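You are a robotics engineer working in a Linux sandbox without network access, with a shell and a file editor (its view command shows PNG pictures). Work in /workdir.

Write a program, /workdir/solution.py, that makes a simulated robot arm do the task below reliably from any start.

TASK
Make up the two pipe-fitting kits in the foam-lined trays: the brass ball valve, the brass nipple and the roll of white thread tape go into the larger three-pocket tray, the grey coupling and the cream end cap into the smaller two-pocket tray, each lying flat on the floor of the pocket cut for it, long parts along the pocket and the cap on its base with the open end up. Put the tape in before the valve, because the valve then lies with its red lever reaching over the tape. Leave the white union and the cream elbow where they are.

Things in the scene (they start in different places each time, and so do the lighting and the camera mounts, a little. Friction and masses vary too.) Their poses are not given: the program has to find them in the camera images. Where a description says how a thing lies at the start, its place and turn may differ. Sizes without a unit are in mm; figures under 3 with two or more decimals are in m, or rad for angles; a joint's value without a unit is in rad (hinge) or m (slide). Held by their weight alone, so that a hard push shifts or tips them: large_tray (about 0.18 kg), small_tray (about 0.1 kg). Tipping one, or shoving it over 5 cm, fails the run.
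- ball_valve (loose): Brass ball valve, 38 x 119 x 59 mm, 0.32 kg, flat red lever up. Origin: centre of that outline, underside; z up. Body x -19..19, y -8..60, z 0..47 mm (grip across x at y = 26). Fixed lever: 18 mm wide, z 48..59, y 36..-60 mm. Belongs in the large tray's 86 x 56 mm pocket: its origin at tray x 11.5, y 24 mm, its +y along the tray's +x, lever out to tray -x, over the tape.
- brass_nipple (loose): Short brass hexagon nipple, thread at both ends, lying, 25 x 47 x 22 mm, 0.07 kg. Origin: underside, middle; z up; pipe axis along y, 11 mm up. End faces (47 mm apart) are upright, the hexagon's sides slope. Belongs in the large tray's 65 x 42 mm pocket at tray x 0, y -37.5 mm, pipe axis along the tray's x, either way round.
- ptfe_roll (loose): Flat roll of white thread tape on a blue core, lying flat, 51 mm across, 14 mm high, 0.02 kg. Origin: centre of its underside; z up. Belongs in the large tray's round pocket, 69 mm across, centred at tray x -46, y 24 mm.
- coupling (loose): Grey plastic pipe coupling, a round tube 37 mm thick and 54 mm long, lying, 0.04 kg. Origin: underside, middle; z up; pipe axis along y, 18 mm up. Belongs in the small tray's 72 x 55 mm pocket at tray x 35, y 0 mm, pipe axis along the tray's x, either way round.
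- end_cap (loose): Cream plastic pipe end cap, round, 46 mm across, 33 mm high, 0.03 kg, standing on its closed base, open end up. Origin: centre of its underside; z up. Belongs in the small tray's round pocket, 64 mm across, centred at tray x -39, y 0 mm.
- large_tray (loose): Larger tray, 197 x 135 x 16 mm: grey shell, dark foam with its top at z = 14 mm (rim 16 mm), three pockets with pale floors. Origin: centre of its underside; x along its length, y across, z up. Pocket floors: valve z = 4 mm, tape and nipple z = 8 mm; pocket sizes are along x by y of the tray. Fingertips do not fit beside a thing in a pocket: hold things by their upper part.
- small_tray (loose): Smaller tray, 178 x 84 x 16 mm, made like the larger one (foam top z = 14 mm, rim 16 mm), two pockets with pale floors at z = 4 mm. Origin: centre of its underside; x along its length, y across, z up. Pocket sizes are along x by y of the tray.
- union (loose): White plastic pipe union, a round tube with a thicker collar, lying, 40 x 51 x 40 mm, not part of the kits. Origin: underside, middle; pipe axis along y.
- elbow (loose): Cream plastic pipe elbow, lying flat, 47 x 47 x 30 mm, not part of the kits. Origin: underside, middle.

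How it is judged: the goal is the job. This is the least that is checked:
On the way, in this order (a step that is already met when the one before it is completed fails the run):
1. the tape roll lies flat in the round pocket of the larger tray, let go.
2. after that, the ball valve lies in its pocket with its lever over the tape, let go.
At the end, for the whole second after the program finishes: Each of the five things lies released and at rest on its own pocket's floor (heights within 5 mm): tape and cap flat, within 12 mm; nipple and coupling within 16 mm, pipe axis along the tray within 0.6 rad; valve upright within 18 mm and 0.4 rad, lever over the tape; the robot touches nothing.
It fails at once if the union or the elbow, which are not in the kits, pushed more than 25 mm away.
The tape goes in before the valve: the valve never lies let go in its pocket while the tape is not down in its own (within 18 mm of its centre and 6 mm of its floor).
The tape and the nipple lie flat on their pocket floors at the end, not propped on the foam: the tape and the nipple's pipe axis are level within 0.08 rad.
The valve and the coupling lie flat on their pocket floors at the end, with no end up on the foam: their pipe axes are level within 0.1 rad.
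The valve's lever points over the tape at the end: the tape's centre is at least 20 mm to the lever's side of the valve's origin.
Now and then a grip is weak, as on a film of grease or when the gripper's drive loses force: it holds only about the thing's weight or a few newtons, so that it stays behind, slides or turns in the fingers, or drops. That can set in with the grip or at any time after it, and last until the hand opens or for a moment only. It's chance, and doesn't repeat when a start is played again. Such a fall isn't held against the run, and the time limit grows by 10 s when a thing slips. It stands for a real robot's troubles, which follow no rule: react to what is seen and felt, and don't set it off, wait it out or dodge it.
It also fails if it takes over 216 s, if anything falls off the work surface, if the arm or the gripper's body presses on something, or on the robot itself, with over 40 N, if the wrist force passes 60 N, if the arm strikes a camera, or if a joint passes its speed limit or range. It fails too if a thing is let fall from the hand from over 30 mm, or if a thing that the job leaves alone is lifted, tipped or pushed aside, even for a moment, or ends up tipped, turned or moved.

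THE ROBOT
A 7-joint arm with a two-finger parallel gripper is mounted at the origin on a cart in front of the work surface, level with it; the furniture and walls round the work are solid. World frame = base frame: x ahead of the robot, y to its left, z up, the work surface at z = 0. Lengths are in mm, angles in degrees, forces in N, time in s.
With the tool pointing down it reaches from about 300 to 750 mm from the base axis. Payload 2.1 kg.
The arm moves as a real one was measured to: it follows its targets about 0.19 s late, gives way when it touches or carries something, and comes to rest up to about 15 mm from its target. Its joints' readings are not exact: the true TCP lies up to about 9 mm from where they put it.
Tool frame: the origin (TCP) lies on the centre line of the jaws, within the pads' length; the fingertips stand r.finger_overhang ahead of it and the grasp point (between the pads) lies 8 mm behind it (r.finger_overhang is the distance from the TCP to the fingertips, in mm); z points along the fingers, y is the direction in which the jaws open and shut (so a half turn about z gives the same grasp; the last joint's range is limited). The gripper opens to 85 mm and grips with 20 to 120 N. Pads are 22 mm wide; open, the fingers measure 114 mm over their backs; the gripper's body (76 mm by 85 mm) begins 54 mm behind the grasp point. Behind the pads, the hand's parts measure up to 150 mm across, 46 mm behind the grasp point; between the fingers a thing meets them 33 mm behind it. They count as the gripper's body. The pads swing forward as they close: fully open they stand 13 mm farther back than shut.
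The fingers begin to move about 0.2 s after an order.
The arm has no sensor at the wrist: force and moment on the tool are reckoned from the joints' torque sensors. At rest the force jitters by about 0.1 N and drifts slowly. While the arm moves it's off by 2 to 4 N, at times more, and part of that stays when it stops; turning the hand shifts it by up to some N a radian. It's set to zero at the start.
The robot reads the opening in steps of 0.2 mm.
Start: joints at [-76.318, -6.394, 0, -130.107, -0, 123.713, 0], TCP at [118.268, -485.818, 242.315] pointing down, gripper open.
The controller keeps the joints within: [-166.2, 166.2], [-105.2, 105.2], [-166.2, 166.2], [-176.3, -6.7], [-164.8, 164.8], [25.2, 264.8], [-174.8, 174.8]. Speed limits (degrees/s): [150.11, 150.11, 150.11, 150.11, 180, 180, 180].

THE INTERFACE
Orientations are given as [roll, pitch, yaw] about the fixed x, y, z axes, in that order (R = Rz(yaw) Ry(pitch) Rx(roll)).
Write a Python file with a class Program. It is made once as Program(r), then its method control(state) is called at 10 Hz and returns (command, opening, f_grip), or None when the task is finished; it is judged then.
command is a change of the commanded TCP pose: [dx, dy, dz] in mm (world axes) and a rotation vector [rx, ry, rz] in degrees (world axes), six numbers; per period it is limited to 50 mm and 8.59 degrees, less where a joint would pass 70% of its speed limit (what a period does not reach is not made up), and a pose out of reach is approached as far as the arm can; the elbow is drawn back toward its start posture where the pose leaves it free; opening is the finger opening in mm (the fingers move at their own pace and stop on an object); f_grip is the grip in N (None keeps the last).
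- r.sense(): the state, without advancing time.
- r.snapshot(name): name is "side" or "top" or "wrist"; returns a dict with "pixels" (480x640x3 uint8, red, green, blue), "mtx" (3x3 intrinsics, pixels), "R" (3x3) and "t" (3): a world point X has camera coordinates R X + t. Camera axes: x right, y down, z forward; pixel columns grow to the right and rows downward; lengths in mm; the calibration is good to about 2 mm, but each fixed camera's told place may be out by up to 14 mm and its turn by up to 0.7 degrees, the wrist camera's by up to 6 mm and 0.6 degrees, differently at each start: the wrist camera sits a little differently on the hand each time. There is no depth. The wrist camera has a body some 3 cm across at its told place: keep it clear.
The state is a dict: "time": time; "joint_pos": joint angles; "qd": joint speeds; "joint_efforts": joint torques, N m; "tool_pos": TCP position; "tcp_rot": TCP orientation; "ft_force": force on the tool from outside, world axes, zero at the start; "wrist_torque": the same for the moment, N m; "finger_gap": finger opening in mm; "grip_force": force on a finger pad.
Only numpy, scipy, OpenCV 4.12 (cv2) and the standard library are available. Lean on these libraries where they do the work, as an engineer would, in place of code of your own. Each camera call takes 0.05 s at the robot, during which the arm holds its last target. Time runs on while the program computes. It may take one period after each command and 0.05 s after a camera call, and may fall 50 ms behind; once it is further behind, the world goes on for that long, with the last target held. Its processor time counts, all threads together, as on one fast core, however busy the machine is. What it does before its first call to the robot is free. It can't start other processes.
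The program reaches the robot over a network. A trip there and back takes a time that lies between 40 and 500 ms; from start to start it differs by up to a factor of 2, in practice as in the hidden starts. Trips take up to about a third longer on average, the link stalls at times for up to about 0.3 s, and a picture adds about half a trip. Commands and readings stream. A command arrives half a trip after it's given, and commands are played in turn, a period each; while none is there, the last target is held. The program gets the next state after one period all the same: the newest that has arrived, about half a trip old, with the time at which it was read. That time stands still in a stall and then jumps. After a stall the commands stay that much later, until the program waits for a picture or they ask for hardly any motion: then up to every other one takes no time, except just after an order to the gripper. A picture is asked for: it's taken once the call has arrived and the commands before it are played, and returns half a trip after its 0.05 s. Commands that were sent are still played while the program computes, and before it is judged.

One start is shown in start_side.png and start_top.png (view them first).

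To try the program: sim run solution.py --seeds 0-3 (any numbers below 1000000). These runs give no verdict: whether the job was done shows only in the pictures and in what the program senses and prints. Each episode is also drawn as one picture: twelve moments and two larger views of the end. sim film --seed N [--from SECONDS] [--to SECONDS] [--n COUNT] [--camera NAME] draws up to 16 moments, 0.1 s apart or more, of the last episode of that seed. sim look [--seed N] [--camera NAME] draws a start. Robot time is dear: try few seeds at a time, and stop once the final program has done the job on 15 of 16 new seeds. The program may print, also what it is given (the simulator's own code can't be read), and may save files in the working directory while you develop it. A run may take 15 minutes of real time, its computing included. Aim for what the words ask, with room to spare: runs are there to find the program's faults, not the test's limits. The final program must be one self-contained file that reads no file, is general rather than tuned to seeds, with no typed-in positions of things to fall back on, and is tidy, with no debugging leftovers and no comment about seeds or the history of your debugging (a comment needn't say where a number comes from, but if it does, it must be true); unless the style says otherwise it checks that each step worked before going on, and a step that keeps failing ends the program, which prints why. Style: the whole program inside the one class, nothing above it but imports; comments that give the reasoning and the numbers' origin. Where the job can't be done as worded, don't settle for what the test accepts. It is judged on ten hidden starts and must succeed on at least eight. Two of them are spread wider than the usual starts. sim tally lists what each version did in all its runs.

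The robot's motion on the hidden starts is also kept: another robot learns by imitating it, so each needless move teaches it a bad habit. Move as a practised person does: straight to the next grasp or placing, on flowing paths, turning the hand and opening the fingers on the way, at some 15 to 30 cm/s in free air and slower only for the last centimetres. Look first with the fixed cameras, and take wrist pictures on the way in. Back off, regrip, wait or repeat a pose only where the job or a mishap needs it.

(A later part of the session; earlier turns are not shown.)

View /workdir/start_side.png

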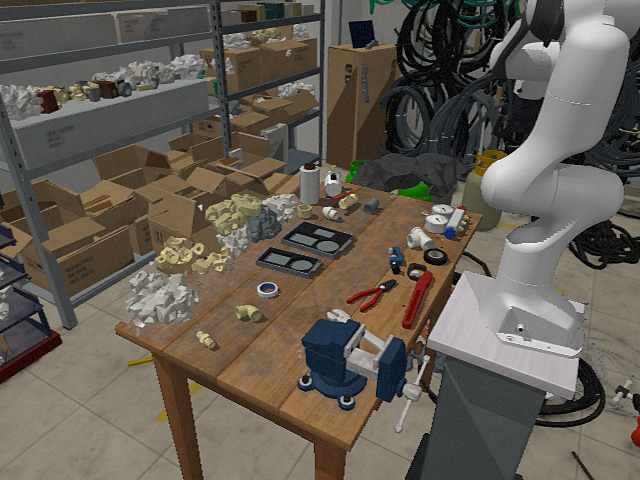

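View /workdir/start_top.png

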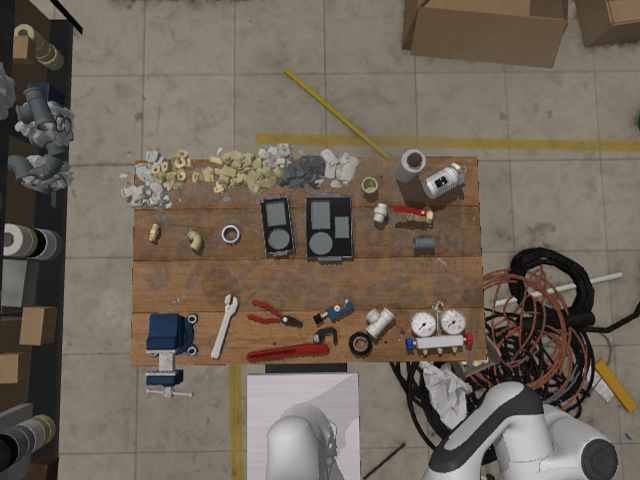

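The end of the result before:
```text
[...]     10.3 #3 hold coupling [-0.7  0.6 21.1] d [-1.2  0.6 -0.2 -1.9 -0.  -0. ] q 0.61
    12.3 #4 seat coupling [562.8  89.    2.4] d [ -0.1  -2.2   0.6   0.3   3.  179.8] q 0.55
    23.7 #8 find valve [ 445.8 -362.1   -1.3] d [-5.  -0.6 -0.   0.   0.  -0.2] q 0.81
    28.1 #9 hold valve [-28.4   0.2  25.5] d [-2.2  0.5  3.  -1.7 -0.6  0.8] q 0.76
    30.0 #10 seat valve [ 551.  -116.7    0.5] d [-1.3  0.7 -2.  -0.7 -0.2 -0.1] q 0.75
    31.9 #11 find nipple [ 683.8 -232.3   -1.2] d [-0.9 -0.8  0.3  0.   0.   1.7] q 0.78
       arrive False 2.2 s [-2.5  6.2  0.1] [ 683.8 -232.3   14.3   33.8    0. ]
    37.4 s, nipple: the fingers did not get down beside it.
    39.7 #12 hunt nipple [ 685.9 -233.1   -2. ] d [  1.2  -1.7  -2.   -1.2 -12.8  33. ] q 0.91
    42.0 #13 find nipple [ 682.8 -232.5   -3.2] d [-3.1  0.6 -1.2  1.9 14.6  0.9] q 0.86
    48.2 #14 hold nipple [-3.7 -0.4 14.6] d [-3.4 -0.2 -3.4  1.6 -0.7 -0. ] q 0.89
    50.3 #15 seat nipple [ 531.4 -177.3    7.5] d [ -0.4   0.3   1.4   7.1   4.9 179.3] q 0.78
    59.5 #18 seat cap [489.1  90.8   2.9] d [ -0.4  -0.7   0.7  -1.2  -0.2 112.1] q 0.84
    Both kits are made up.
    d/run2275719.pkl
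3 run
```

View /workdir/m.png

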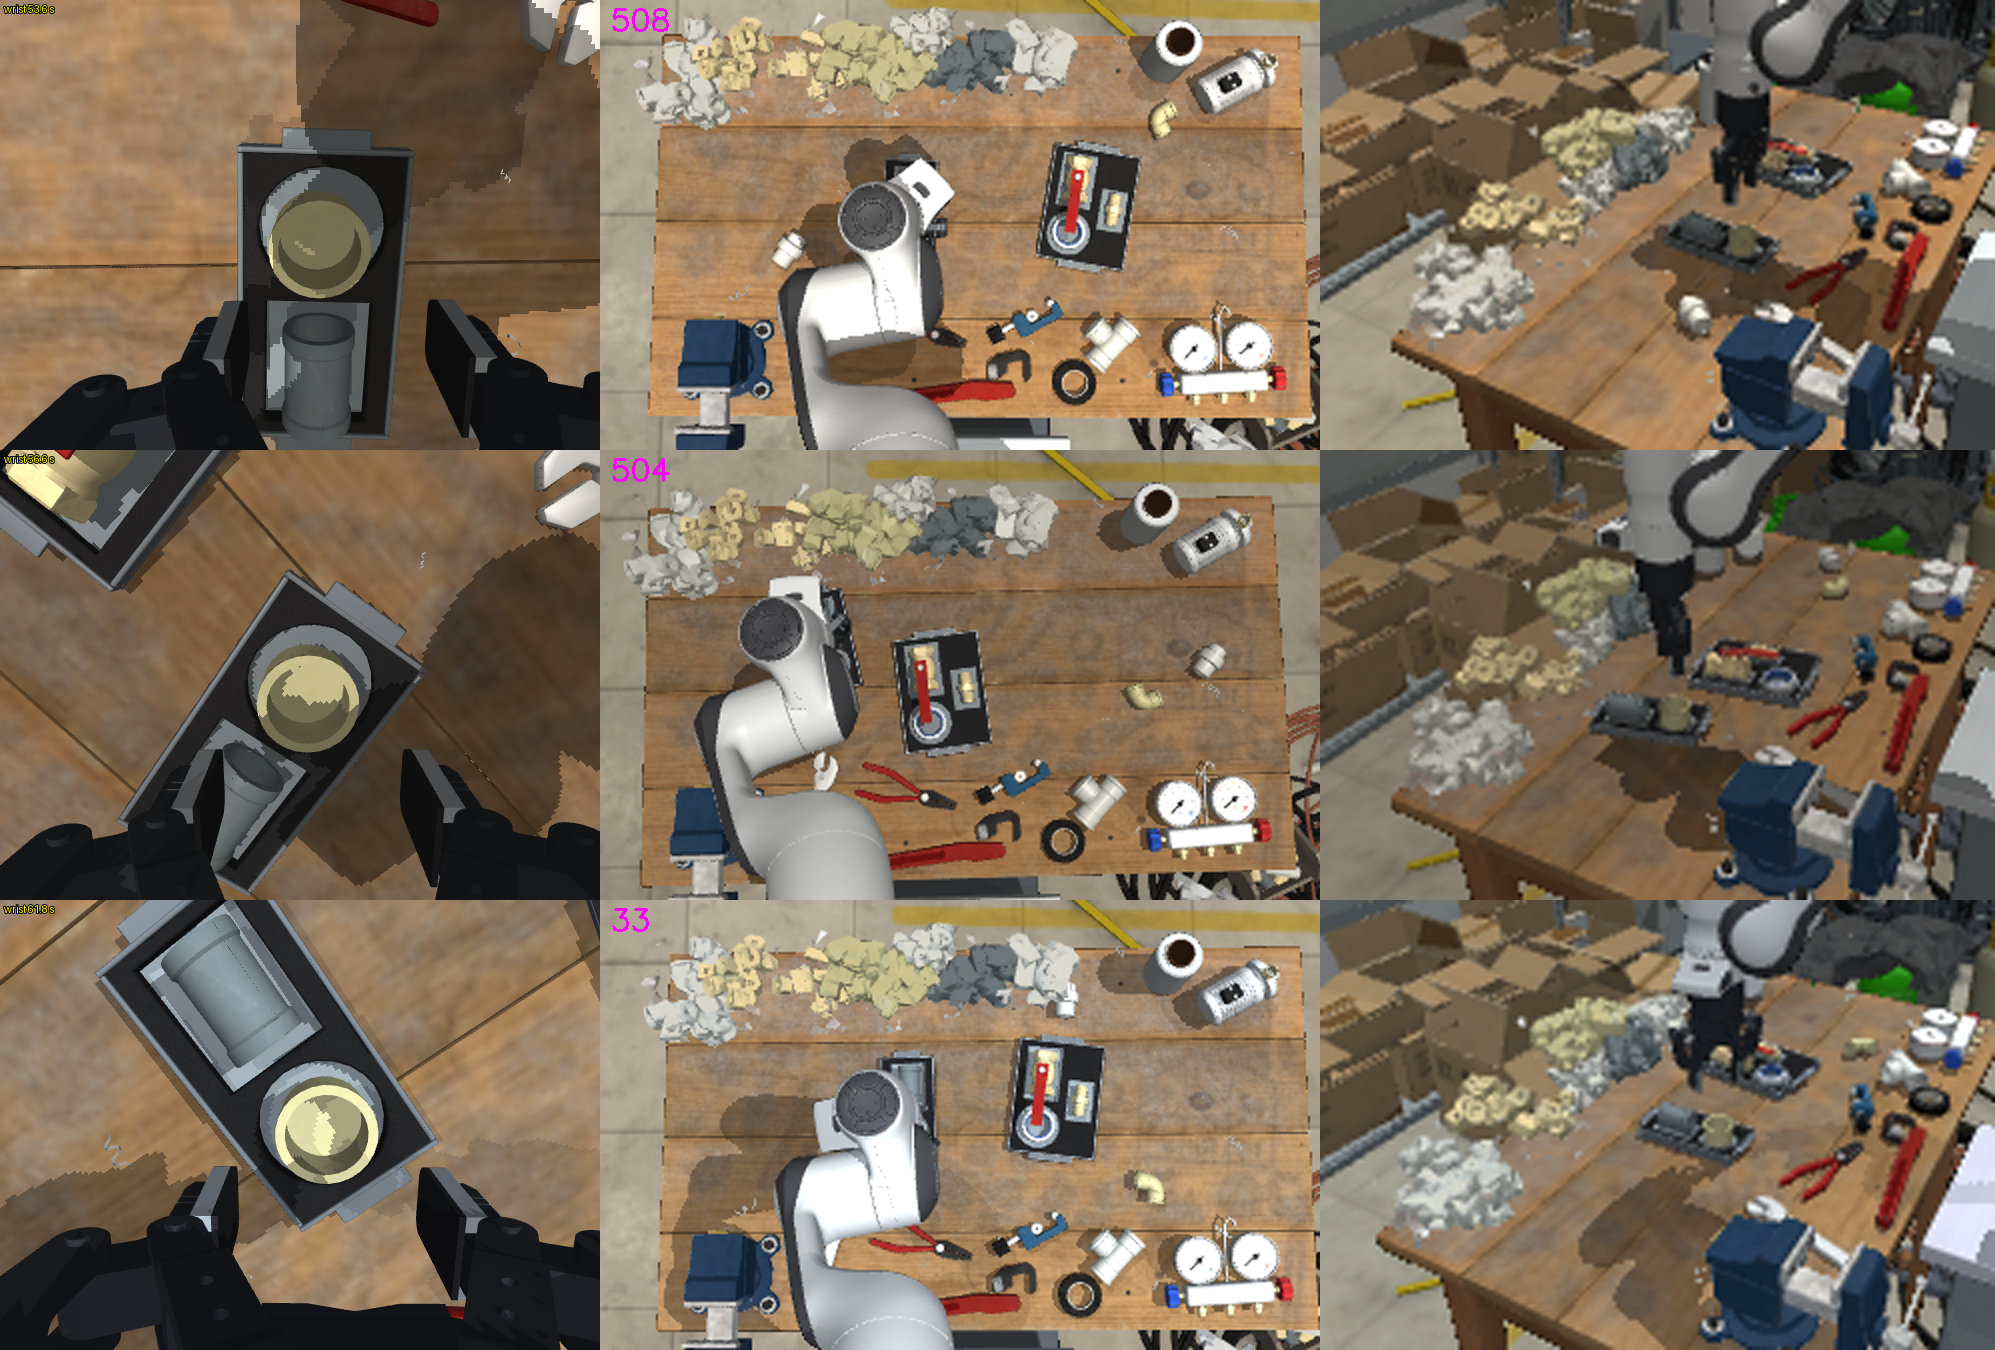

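```bash
cd /workdir && wc -l solution.py && awk 'length>125' solution.py; sed -n 1,450p solution.py
```

```bash
cd /workdir && sed -n 451,900p solution.py
```

```bash
cd /workdir && sed -n '901,$p' solution.py
```

```text
1313 solution.py
import itertools
from types import SimpleNamespace

import cv2
import numpy as np
from scipy.optimize import least_squares
from scipy.spatial.transform import Rotation


class Program:
    """Makes up the two pipe-fitting kits.

    One top picture finds everything to within 3 cm and settles the order of the parts and the turn
    of the hand. Each part then takes three wrist pictures: on the way in to it, on the way in to its
    pocket (which also shows how it sits in the fingers) and as it is let go. Things are measured by
    fitting the outline of their known shape to the picture, and the wrist camera is calibrated on
    the fingertips, so the errors of the cameras' mounts and of the joint readings drop out.

    The job is a generator that yields one command per period. Poses are 4 x 4 matrices, a target for
    the hand is [x, y, z, yaw, pitch], lengths are in mm and angles in degrees.
    """

    class Mishap(Exception):
        """A step did not work: the part is looked for again and taken anew."""

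    # How each part is handled, in its own frame. Sizes, seats and masses (kg) are the task's.
    #   width   across the jaws
    #   centre  the point that is brought between the pads
    #   tips    height of the fingertips over the underside: no less than the pocket's depth, since
    #           they do not fit in beside the part
    #   jaws    hand's yaw less the part's, None for round parts. The nipple is held by its upright
    #           end faces, because its sloping hexagon would roll.
    #   force   grip in N, highest for the heavy valve, whose ball turns easily between the pads
    #   seat    the part's origin in its tray's frame
    PARTS = {
        "tape": SimpleNamespace(width=51, centre=(0, 0, 7), tips=6, jaws=None, force=40, mass=0.02,
                                tray="large tray", seat=(-46, 24, 8)),
        "valve": SimpleNamespace(width=38, centre=(0, 26, 17), tips=13, jaws=90, force=90, mass=0.32,
                                 tray="large tray", seat=(11.5, 24, 4)),
        "nipple": SimpleNamespace(width=47, centre=(0, 0, 11), tips=7, jaws=0, force=50, mass=0.07,
                                  tray="large tray", seat=(0, -37.5, 8)),
        "coupling": SimpleNamespace(width=37, centre=(0, 0, 18), tips=12, jaws=90, force=40, mass=0.04,
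                                    tray="small tray", seat=(35, 0, 4)),
        "cap": SimpleNamespace(width=46, centre=(0, 0, 17), tips=15, jaws=None, force=40, mass=0.03,
                               tray="small tray", seat=(-39, 0, 4)),
    }
    # The second-best grips, for a part that lies too close to something for the usual one.
    CROSSWISE = {"coupling": dict(width=54, jaws=0), "nipple": dict(width=22, jaws=90)}
    TRAYS = ("large tray", "small tray")
    FOAM = 14  # height of the trays' foam
    SPARE = 22  # opening beyond a part's width: 11 mm a side against some 3 mm of error
    WRIST = 163  # the last joint ends at 174.8; the rest is for the elbow's swing and late corrections
    CLEAR = 0.45  # share of its outline from which a match is beyond doubt; facets in the heaps reach 0.35
    TRIES = 8  # per part: standing an upturned cap on its base can take four of them

    # The arm's links (modified Denavit-Hartenberg a, d, alpha) and last joint to TCP. They reproduce
    # the robot's own TCP readings.
    LINKS = ((0, 333, 0), (0, 0, -90), (0, 316, 90), (82.5, 0, 90), (-82.5, 384, -90), (0, 0, 90), (88, 0, 90))
    TOOL = 269.4
    JOINT_STEP = 0.065 * np.array([150, 150, 150, 150, 180, 180, 180])  # per period; the controller allows 70 %
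    # The arm hangs on its target by springs and dampers (per joint, and at the tool) and is held back
    # by dry friction and a steady torque. SI units, fitted to recorded motion of this arm.
    SPRING = np.array([128, 60, 229, 25, 203, 79, 68.0]), np.repeat([299, 3.0], 3)
    DAMPER = np.array([18.2, 10.9, 27.7, 7.9, 18.6, 9.7, 8.6]), np.repeat([22, 0.7], 3)
    FRICTION = np.array([0.94, 1.46, 1.37, 0.77, 4.3, 1.81, 1.15])
    BIAS = np.array([0.34, 1.07, -1.26, -0.59, 0.88, 0.24, -0.1])

    def __init__(self, r):
        self.r = r
        self.parts = dict(self.PARTS)  # each with the grip that is in use
        self.models = self.build_models()
        self.job = self.work()
        self.opening, self.force = 85.0, 40.0
        self.held, self.held_width, self.in_hand = None, 0, None
        self.last_seen = None  # where the part in work was last known to be
        self.told, self.sure = {}, set()  # poses by the top camera; the things it saw clearly
        self.at = {}  # poses by the wrist camera
        self.fallen = set()  # parts that have been disturbed and may no longer lie flat on the bench
        self.doubtful, self.misses = False, []  # whether the part in work was only glimpsed; glimpses that misled
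        self.blocked, self.blind = [], []  # yaws at which the hand did not get down to it, or did not see its tray
        self.heights, self.offsets, self.mounts = [], [], []  # what the wrist pictures say about calibration
        self.lean, self.joint_move, self.pace = np.zeros(7), np.zeros(7), np.zeros(5)

    def control(self, state):
        self.state = state
        return next(self.job, None)

    # ---------------------------------------------------------------- the job

    def work(self):
        self.look_around()
        missing = [name for name in self.TRAYS if name not in self.sure]
        missing += [name for name in self.parts if name not in self.told]
        if missing:
            print(f"Stopping: the top camera does not find the {missing[0]}.")
            return
        for name, *yaws in self.plan():
            if not (yield from self.put_away(name, *yaws)):
                print(f"Stopping: the {name} could not be put in its pocket.")
                return
        yield from self.travel(np.r_[self.ref[:2], 110, self.ref[3], 0], 110)
        print("Both kits are made up.")

    def put_away(self, name, pick_yaw, place_yaw):
        """Bring one part into its pocket, starting afresh after each mishap. True once it is seen there."""
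        self.last_seen, self.doubtful = self.centre(name, self.where(name)), False
        self.blocked, self.blind = [], []
        for attempt in range(self.TRIES):
            try:
                if attempt or name not in self.sure:
                    if not (yield from self.find_again(name)):
                        print(f"The {name} is nowhere to be seen.")
                        return False
                    if self.seated(name):
                        return True
                    if self.tipped(name):
                        yield from self.stand_up(name)
                        continue
                    pick_yaw, place_yaw = self.choose_grip(name, self.parts)
                yield from self.pick(name, pick_yaw)
                yield from self.place(name, place_yaw)
                return True
            except self.Mishap as mishap:
                print(f"{self.state['time']:.1f} s, {name}: {mishap}.")
                yield from self.recover(name)
        return False

    def pick(self, name, yaw):
        part, expected = self.parts[name], self.where(name)
        spot = self.centre(name, expected)
        crowded = self.crowding(name, [yaw], self.told)[0] > 0
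        # From here the whole part is in the picture and the open fingers clear everything.
        height = self.ground(spot) + (125 if name == "valve" else 105)
        opening = 85 if self.doubtful else part.width + self.SPARE - 8 * crowded
        yield from self.travel(np.r_[spot[:2], height, yaw, 0], height, opening)
        view = self.wrist_view()
        if name in self.fallen:
            self.trays_near(view, name, spot)
        T = self.locate(view, name)
        spot = self.centre(name, T)
        if part.jaws is not None:
            yaw += self.wrap(self.heading(T) - self.heading(expected), 180)
        tips = spot[2] - part.centre[2] + part.tips
        # Fingers that shut across a tray's edge must pass over its rim (16 mm), or they take the tray along.
        over_tray = [self.on_tray(p) for p in self.apply(self.pose(*spot, yaw), self.beside(0, self.opening / 2 + 5))]
        tips = max(tips, self.ground(spot) + (self.FOAM + 1 if all(over_tray) else 17 if any(over_tray) else 4))
        goal = np.r_[spot[:2], tips + self.overhang(part.width), self.within_wrist(spot, yaw, 2), 0]
        yield from self.grasp(name, goal, part.width)

    def grasp(self, name, goal, width):
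        if self.intrusion(goal, goal[3]) > 5:  # the hand may land on something
            yield from self.descend(np.r_[goal[:2], self.ref[2] - 12, goal[3:]])
            yield from self.feel_down(goal[2])
        else:
            yield from self.descend(goal)
        if self.ref[2] > goal[2] + 1 or not (yield from self.arrive(7)):
            self.blocked.append(goal[3])
            if not self.doubtful:
                self.fallen.add(name)
            raise self.Mishap("the fingers did not get down beside it")
        # The fingers start after 0.2 s and need as long again. Orders and moves are played in turn, so
        # the lift can follow at once; step() checks the opening from then on.
        self.opening, self.force = 0.0, self.parts[name].force
        yield from self.hold(9 if self.doubtful else 5)  # longer from wide open
        self.in_hand = np.linalg.inv(self.tool()) @ self.at[name]
        self.in_hand[1, 3] -= self.centre(name, self.in_hand)[1]  # the jaws centre it
        self.held, self.held_width = name, width

    def place(self, name, yaw):
        part = self.parts[name]
        goal = self.placing(name, yaw)
        # Carry low, so that a slip is a short fall: 17 mm over the other things, which stand up to
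        # 41 mm high, or over the valve (up to 63 mm) if that is near the way.
        way = np.linspace(self.ref[:2], goal[:2], 20)
        near_valve = name != "valve" and np.linalg.norm(way - self.where("valve")[:2, 3], axis=1).min() < 120
        height = goal[2] - part.seat[2] + (80 if near_valve else 58)
        for _ in range(3):
            yield from self.travel(np.r_[goal[:2], height, goal[3], 0], height)
            view = self.wrist_view()
            self.check_hold(view, name)
            try:
                self.locate(view, part.tray)
            except self.Mishap:
                self.blind.append(yaw)
                raise
            yield from self.descend(self.placing(name, yaw))
            if (yield from self.arrive(4)):
                break
        else:
            raise self.Mishap("it does not go down into its pocket")
        # Open only a little, to keep clear of the neighbours; the picture fills the wait for the fingers.
        self.held, self.opening = None, part.width + 10.0
        yield from self.hold(3)
        self.check_seat(self.wrist_view(), name)

    def placing(self, name, yaw):
        """The hand's target that lays the held part level on the middle of its pocket's floor."""
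        part, seat = self.parts[name], self.seat(name)
        # Undo a swing about the jaws' axis by tilting the hand. Under 6 degrees the part settles by
        # itself, and for a part held by its end faces such a swing is only a turn about its own axis.
        pitch = np.degrees(np.arctan2(-self.in_hand[0, 2], -self.in_hand[2, 2]))
        pitch = 0 if abs(pitch) < 6 or part.jaws == 0 else np.clip(pitch, -35, 35)
        if part.jaws is not None:
            yaw += self.wrap(self.heading(seat) - self.heading(self.hand([0, 0, 0, yaw, pitch]) @ self.in_hand), 180)
        yaw = self.within_wrist(seat[:2, 3], yaw, 5)
        position = self.centre(name, seat) - self.centre(name, self.hand([0, 0, 0, yaw, pitch]) @ self.in_hand)
        foam = seat[2, 3] - part.seat[2] + self.FOAM
        position[2] = max(position[2], foam + 0.5 + self.tip_depth(part.width, pitch))
        return np.r_[position, yaw, pitch]

    def seated(self, name):
        """Whether the part lies in its pocket: 9 mm of room each way, and on the foam it is 6 mm higher."""
        off = np.linalg.inv(self.seat(name)) @ self.at[name]
        shift = self.centre(name, off) - self.parts[name].centre
        period = self.models[name].period
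        slope = np.degrees(np.arcsin(min(1, abs(off[2, 1]) if period else np.hypot(*off[:2, 2]))))
        return (np.hypot(*shift[:2]) < (12 if period else 10) and abs(shift[2]) < 4 and slope < 6
                and not self.tipped(name) and (not period or abs(self.wrap(self.heading(off), period)) < 18))

    # ---------------------------------------------------------------- planning

    def plan(self):
        """The quickest order and turns of the hand, as (part, yaw to pick, yaw to place)."""
        for name in self.CROSSWISE:
            self.choose_grip(name, [])
        grasps = {name: self.grasps(name) for name in self.parts}
        in_way = {(name, other): self.crowding(name, grasps[name][:, 0], [other])
                  for name, other in itertools.permutations(self.parts, 2)}
        best_cost, best = np.inf, None
        for order in itertools.permutations(self.parts):
            # The thin tape waits until the bench's height has been measured, and the coupling is not
            # last because it may roll for a moment.
            if order.index("tape") > order.index("valve") or order[0] == "tape" or order[-1] == "coupling":
                continue
            place, yaws, costs, paths = self.ref[:3], self.ref[3:4], np.zeros(1), [[]]
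            for i, name in enumerate(order):
                options = grasps[name]
                total = (costs[:, None] + options[:, 2] + sum(in_way[name, other] for other in order[i + 1:])
                         + self.leg(place, self.where(name)[:3, 3], options[:, 0] - yaws[:, None]))
                paths = [paths[k] + [(name, *option[:2])] for k, option in zip(total.argmin(axis=0), options)]
                place, yaws, costs = self.seat(name)[:3, 3], options[:, 1], total.min(axis=0)
            if costs.min() < best_cost:
                best_cost, best = costs.min(), paths[costs.argmin()]
        return best

    def choose_grip(self, name, neighbours):
        """Settle on the usual grip or the crosswise one. Gives the best yaws to pick and to place."""
        usual, choices = self.PARTS[name], []
        for charge, change in ((0, {}), (15, self.CROSSWISE.get(name, {}))):
            self.parts[name] = grip = SimpleNamespace(**{**vars(usual), **change})
            picks, places, costs = self.grasps(name).T
            costs = charge + costs + self.crowding(name, picks, neighbours) + np.abs(picks - self.ref[3]) / 50
            choices += [(cost, grip, pick, place) for cost, pick, place in zip(costs, picks, places)]
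        _, self.parts[name], pick, place = min(choices, key=lambda choice: choice[0])
        return pick, place

    def grasps(self, name):
        """Rows of (yaw to pick, yaw to place, cost in seconds) that the last joint can reach."""
        part, T = self.parts[name], self.where(name)
        start, end = self.centre(name, T), self.centre(name, self.seat(name))
        along = self.heading(self.where(part.tray))
        options = []
        if part.jaws is None:
            for yaw in np.arange(-180, 181, 15.0):
                # The cap is set down with the jaws across its tray, away from the coupling.
                askew = self.wrap(yaw - along, 180)
                options.append((yaw, yaw - askew + np.clip(askew, -35, 35) if name == "cap" else yaw, 0))
        else:
            period = self.models[name].period
            for half, turns in itertools.product(range(-2, 3), repeat=2):
                square = self.heading(T) + part.jaws + 180 * half
                turn = self.wrap(along - 90 - self.heading(T), period) + period * turns
                # The valve has no second grip, but its ball can be held askew: to clear something, or
                # where turning it right round needs a little more than the last joint has.
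                for askew in range(-18, 19, 6) if name == "valve" else [0]:
                    options.append((square + askew, square + askew + turn, 0.4 * abs(askew)))
        # Where the fingers, the knuckles above them and the camera's line of sight pass over the bench.
        inner = (part.width + self.SPARE) / 2
        sight = self.box([-70, -50, -30], [-20, 0, 20], [0])
        zones = ((10, self.beside(inner, inner + 18)), (3, self.beside(inner, 80)), (5, sight))
        # A tall heap under the camera (65 mm beside the fingers) would hide the tray altogether. A share
        # of up to 0.2 there is put down to shadows and flat tools.
        under_camera = self.box([-110, -90, -70, -50], [-25, 0, 25], [0])
        fixed = [other for other in self.told if other not in self.parts]
        rows = []
        for pick, place, cost in options:
            if max(abs(self.within_wrist(start, pick) - pick), abs(self.within_wrist(end, place) - place)) < 0.01:
                cost += sum(weight * self.clutter(self.apply(self.pose(*start, pick), zone)) for weight, zone in zones)
                cost += 25 * max(0, self.clutter(self.apply(self.pose(*end, place), under_camera)) - 0.2)
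                cost += 1.5 * (self.intrusion(start, pick) + self.intrusion(end, place))
                cost += 40 * sum(abs(self.wrap(pick - yaw, 180)) < 10 for yaw in self.blocked)
                cost += 40 * sum(abs(self.wrap(place - yaw, 360)) < 60 for yaw in self.blind)
                rows.append((pick, place, cost + self.crowding(name, [pick], fixed)[0] + self.leg(start, end, place - pick)))
        return np.array(rows)

    @staticmethod
    def leg(start, end, turn):
        """Seconds for a move at the speeds of travel(), plus a charge for turning the hand at all."""
        return np.maximum(np.linalg.norm((end - start)[:2]) / 280, np.abs(turn) / 73) + np.abs(turn) / 150

    def beside(self, inner, outer):
        """Points under both fingers, seen from the hand."""
        spots = self.box(np.linspace(-12, 12, 3), np.linspace(inner, outer, 4), [0])
        return np.vstack([spots, -spots])

    def crowding(self, name, yaws, others):
        """For each yaw, 2 s for every mm that the open fingers (14 mm thick) come within 8 mm of another thing."""
        inner = (self.parts[name].width + self.SPARE) / 2
        spot, fingers = self.centre(name, self.where(name)), self.beside(inner, inner + 14)
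        outlines = self.footprints(other for other in others if other != name)
        outlines = [outline for outline in outlines if self.room([spot], [outline]) > 0]  # not what it lies on
        return np.array([2 * max(0, 8 - self.room(self.apply(self.pose(*spot, yaw), fingers), outlines)) for yaw in yaws])

    def footprints(self, names):
        return [self.footprint(name, self.where(name)) for name in names]

    def footprint(self, name, T):
        return cv2.convexHull(np.float32(self.apply(T, self.corners(self.models[name]))[:, :2]))[:, 0]

    @staticmethod
    def room(spots, outlines):
        """Least distance from the points to the outlines, negative inside one."""
        return min((-cv2.pointPolygonTest(outline, (float(p[0]), float(p[1])), True)
                    for outline in outlines for p in spots), default=np.inf)

    def on_tray(self, spot):
        return self.room([spot], self.footprints(self.TRAYS)) < 0

    def from_top(self, picture, spots):
        """What a map of the first top picture holds at some points of the bench."""
        seen = np.c_[spots[:, :2] - self.top_offset(spots[0]), np.full(len(spots), 15)]
        return self.sample(picture, self.project(self.top.P, seen)[None])

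    def clutter(self, spots):
        """The share of the points at which there are tools or heaps."""
        return self.from_top(self.clutter_map, spots).mean()

    def intrusion(self, spot, yaw):
        """How far the lowered hand, with 8 mm to spare, would reach into something bulky."""
        knuckles = self.box([-20, 0, 20], [-75, -55, 55, 75], [0])
        body = self.box([-38, 38], [-42, 0, 42], [0])
        camera = self.box([-75, -55], [-10, 10], [0])
        outline = self.apply(self.pose(*spot[:2], 0, yaw), np.vstack([knuckles, body, camera]))
        return max(0, self.from_top(self.bulk_map, outline).max() + 8)

    def within_wrist(self, place, yaw, more=0):
        """The nearest yaw that the last joint allows; that joint stands at the arm's bearing less the yaw."""
        return np.clip(yaw, self.bearing(place) - self.WRIST - more, self.bearing(place) + self.WRIST + more)

    # ---------------------------------------------------------------- where things are

    def look_around(self):
        self.top = self.make_view(self.r.snapshot("top"))
        # With the arm at rest, a wrist picture tells where the camera is said to sit on the hand.
        shot = self.r.snapshot("wrist")
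        self.state = self.r.sense()
        self.sent = self.tool()
        self.mount = self.frame(shot["R"], shot["t"]) @ self.sent
        self.q = np.array(self.state["joint_pos"], float)
        self.ref = np.r_[self.sent[:3, 3], self.heading(self.sent), 0]
        self.survey(self.top)
        self.clutter_map = np.float32(1 - self.top.colour["wood"])
        for name, T in self.told.items():
            self.blank(self.clutter_map, self.top.P @ T, self.models[name], 2)
        self.bulk_map = self.find_bulk(self.top)

    def find_bulk(self, view):
        """For each pixel, how many mm it lies inside a bulky thing on the bench (negative outside).

        One picture gives no heights, so whatever is over 45 mm wide is taken to stand as high as the
        hand's knuckles: the vice, the cans and the heaps, but not the flat tools.
        """
        pixel = 1 / np.linalg.norm(np.diff(self.project(view.P, self.box([545], [0, 1], [0])), axis=0))
        disc = cv2.getStructuringElement(cv2.MORPH_ELLIPSE, (int(22.5 / pixel) * 2 + 1,) * 2)
        bare = np.uint8(cv2.blur(self.clutter_map, (3, 3)) < 0.4)
        patches, _ = cv2.findContours(cv2.erode(bare, None), cv2.RETR_EXTERNAL, cv2.CHAIN_APPROX_SIMPLE)
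        bench = cv2.fillConvexPoly(np.zeros_like(bare), cv2.convexHull(max(patches, key=cv2.contourArea)), 1)
        bulk = cv2.morphologyEx(cv2.morphologyEx(1 - bare, cv2.MORPH_CLOSE, None), cv2.MORPH_OPEN, disc)
        bulk *= cv2.erode(bench, None, iterations=4)  # the floor around is no obstacle
        inside, outside = (cv2.distanceTransform(mask, cv2.DIST_L2, 5) for mask in (bulk, 1 - bulk))
        return np.float32(pixel) * (inside - outside)

    def survey(self, view):
        """Find every thing in the top picture.

        The union and the elbow are looked for too, so that they claim their own places and are not
        taken for parts of the same colour. The best matches claim theirs first.
        """
        for group in (["large tray"], ["small tray"], ["valve", "tape"], ["coupling", "union", "cap", "elbow", "nipple"]):
            taken = self.footprints(self.sure)
            found = []
            for name in group:
                model, tray = self.models[name], name in self.TRAYS
                yaws = np.arange(0, model.period or 1, 6 if tray else 10 if name == "valve" else 20)
                # The window is the part of the bench that the arm reaches with its tool down.
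                for T, peak in self.search(view, model, (545, 0), (210, 360 if tray else 490), yaws,
                                           5 if tray else 2.5, 2 if tray else 6, taken):
                    T, edge = self.fit(view, model, T, [10, 10, 0, 0, 0, 10 * bool(model.period)], (3, 2), 1.5)
                    out_of_reach = max(0, np.hypot(*T[:2, 3]) - 730) / 150
                    found.append((peak + edge - out_of_reach, name, T))
            for score, name, T in sorted(found, key=lambda match: -match[0]):
                if name not in self.told and self.room([T[:2, 3]], self.footprints(self.sure)) > 3:
                    self.told[name] = T
                    # Things in the open score 1 to 1.8. Fittings of the same colour in the heaps reach
                    # about 1, but nothing else looks like the trays, the red lever or the blue core.
                    if score > (0.65 if name in self.TRAYS + ("valve", "tape") else 1.1):
                        self.sure.add(name)

    def where(self, name):
        """The best known pose: by the wrist camera, else by the top camera with its error taken off."""
        if name in self.at:
            return self.at[name]
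        T = self.told[name].copy()
        T[:2, 3] += self.top_offset(T[:2, 3])
        T[2, 3] = self.ground(T[:2, 3])
        return T

    def top_offset(self, place):
        """The top camera's error near a place, from the things that both cameras have seen."""
        if not self.offsets:
            return np.zeros(2)
        places, shifts = np.array(self.offsets).transpose(1, 0, 2)
        return np.average(shifts, 0, 1 / (100 + np.linalg.norm(places - place[:2], axis=1)) ** 2)

    def ground(self, place):
        """The bench's height in the arm's own readings: nominally 0 +- 5, measured nearby counts most."""
        weights = [1 / (error ** 2 + (0.006 * np.linalg.norm(at - place[:2])) ** 2) for at, _, error in self.heights]
        return np.average([0] + [z for _, z, _ in self.heights], weights=[1 / 25] + weights)

    def seat(self, name):
        part = self.parts[name]
        return self.where(part.tray) @ self.pose(*part.seat, -90)

    def centre(self, name, T):
        return self.apply(T, self.parts[name].centre)

    def wrist_view(self):
        """A wrist picture, with the camera's place corrected and the fingers masked out."""
        shot = self.r.snapshot("wrist")
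        self.state = self.r.sense()
        view = self.make_view(shot)
        view.tool = np.linalg.inv(self.frame(shot["R"], shot["t"])) @ self.mount
        view.P = shot["mtx"] @ self.mount[:3]
        fingers = self.finger_model(self.state["finger_gap"])
        if len(self.mounts) < 3 and not self.held and self.ref[2] > 80:
            # Where the empty fingertips appear shows how far (up to 6 mm) the camera is off its told place.
            span = np.arange(-8, 8.1, 0.8)
            T = self.scan(view, fingers, [np.eye(4)], self.box(span, span, [-5, -2.5, 0, 2.5, 5]))
            self.mounts.append(self.fit(view, fingers, T, [3, 3, 3, 0, 0, 0.5], (7, 4, 2), 3.0))
        view.P = view.P @ max(self.mounts, key=lambda mount: mount[1])[0]
```

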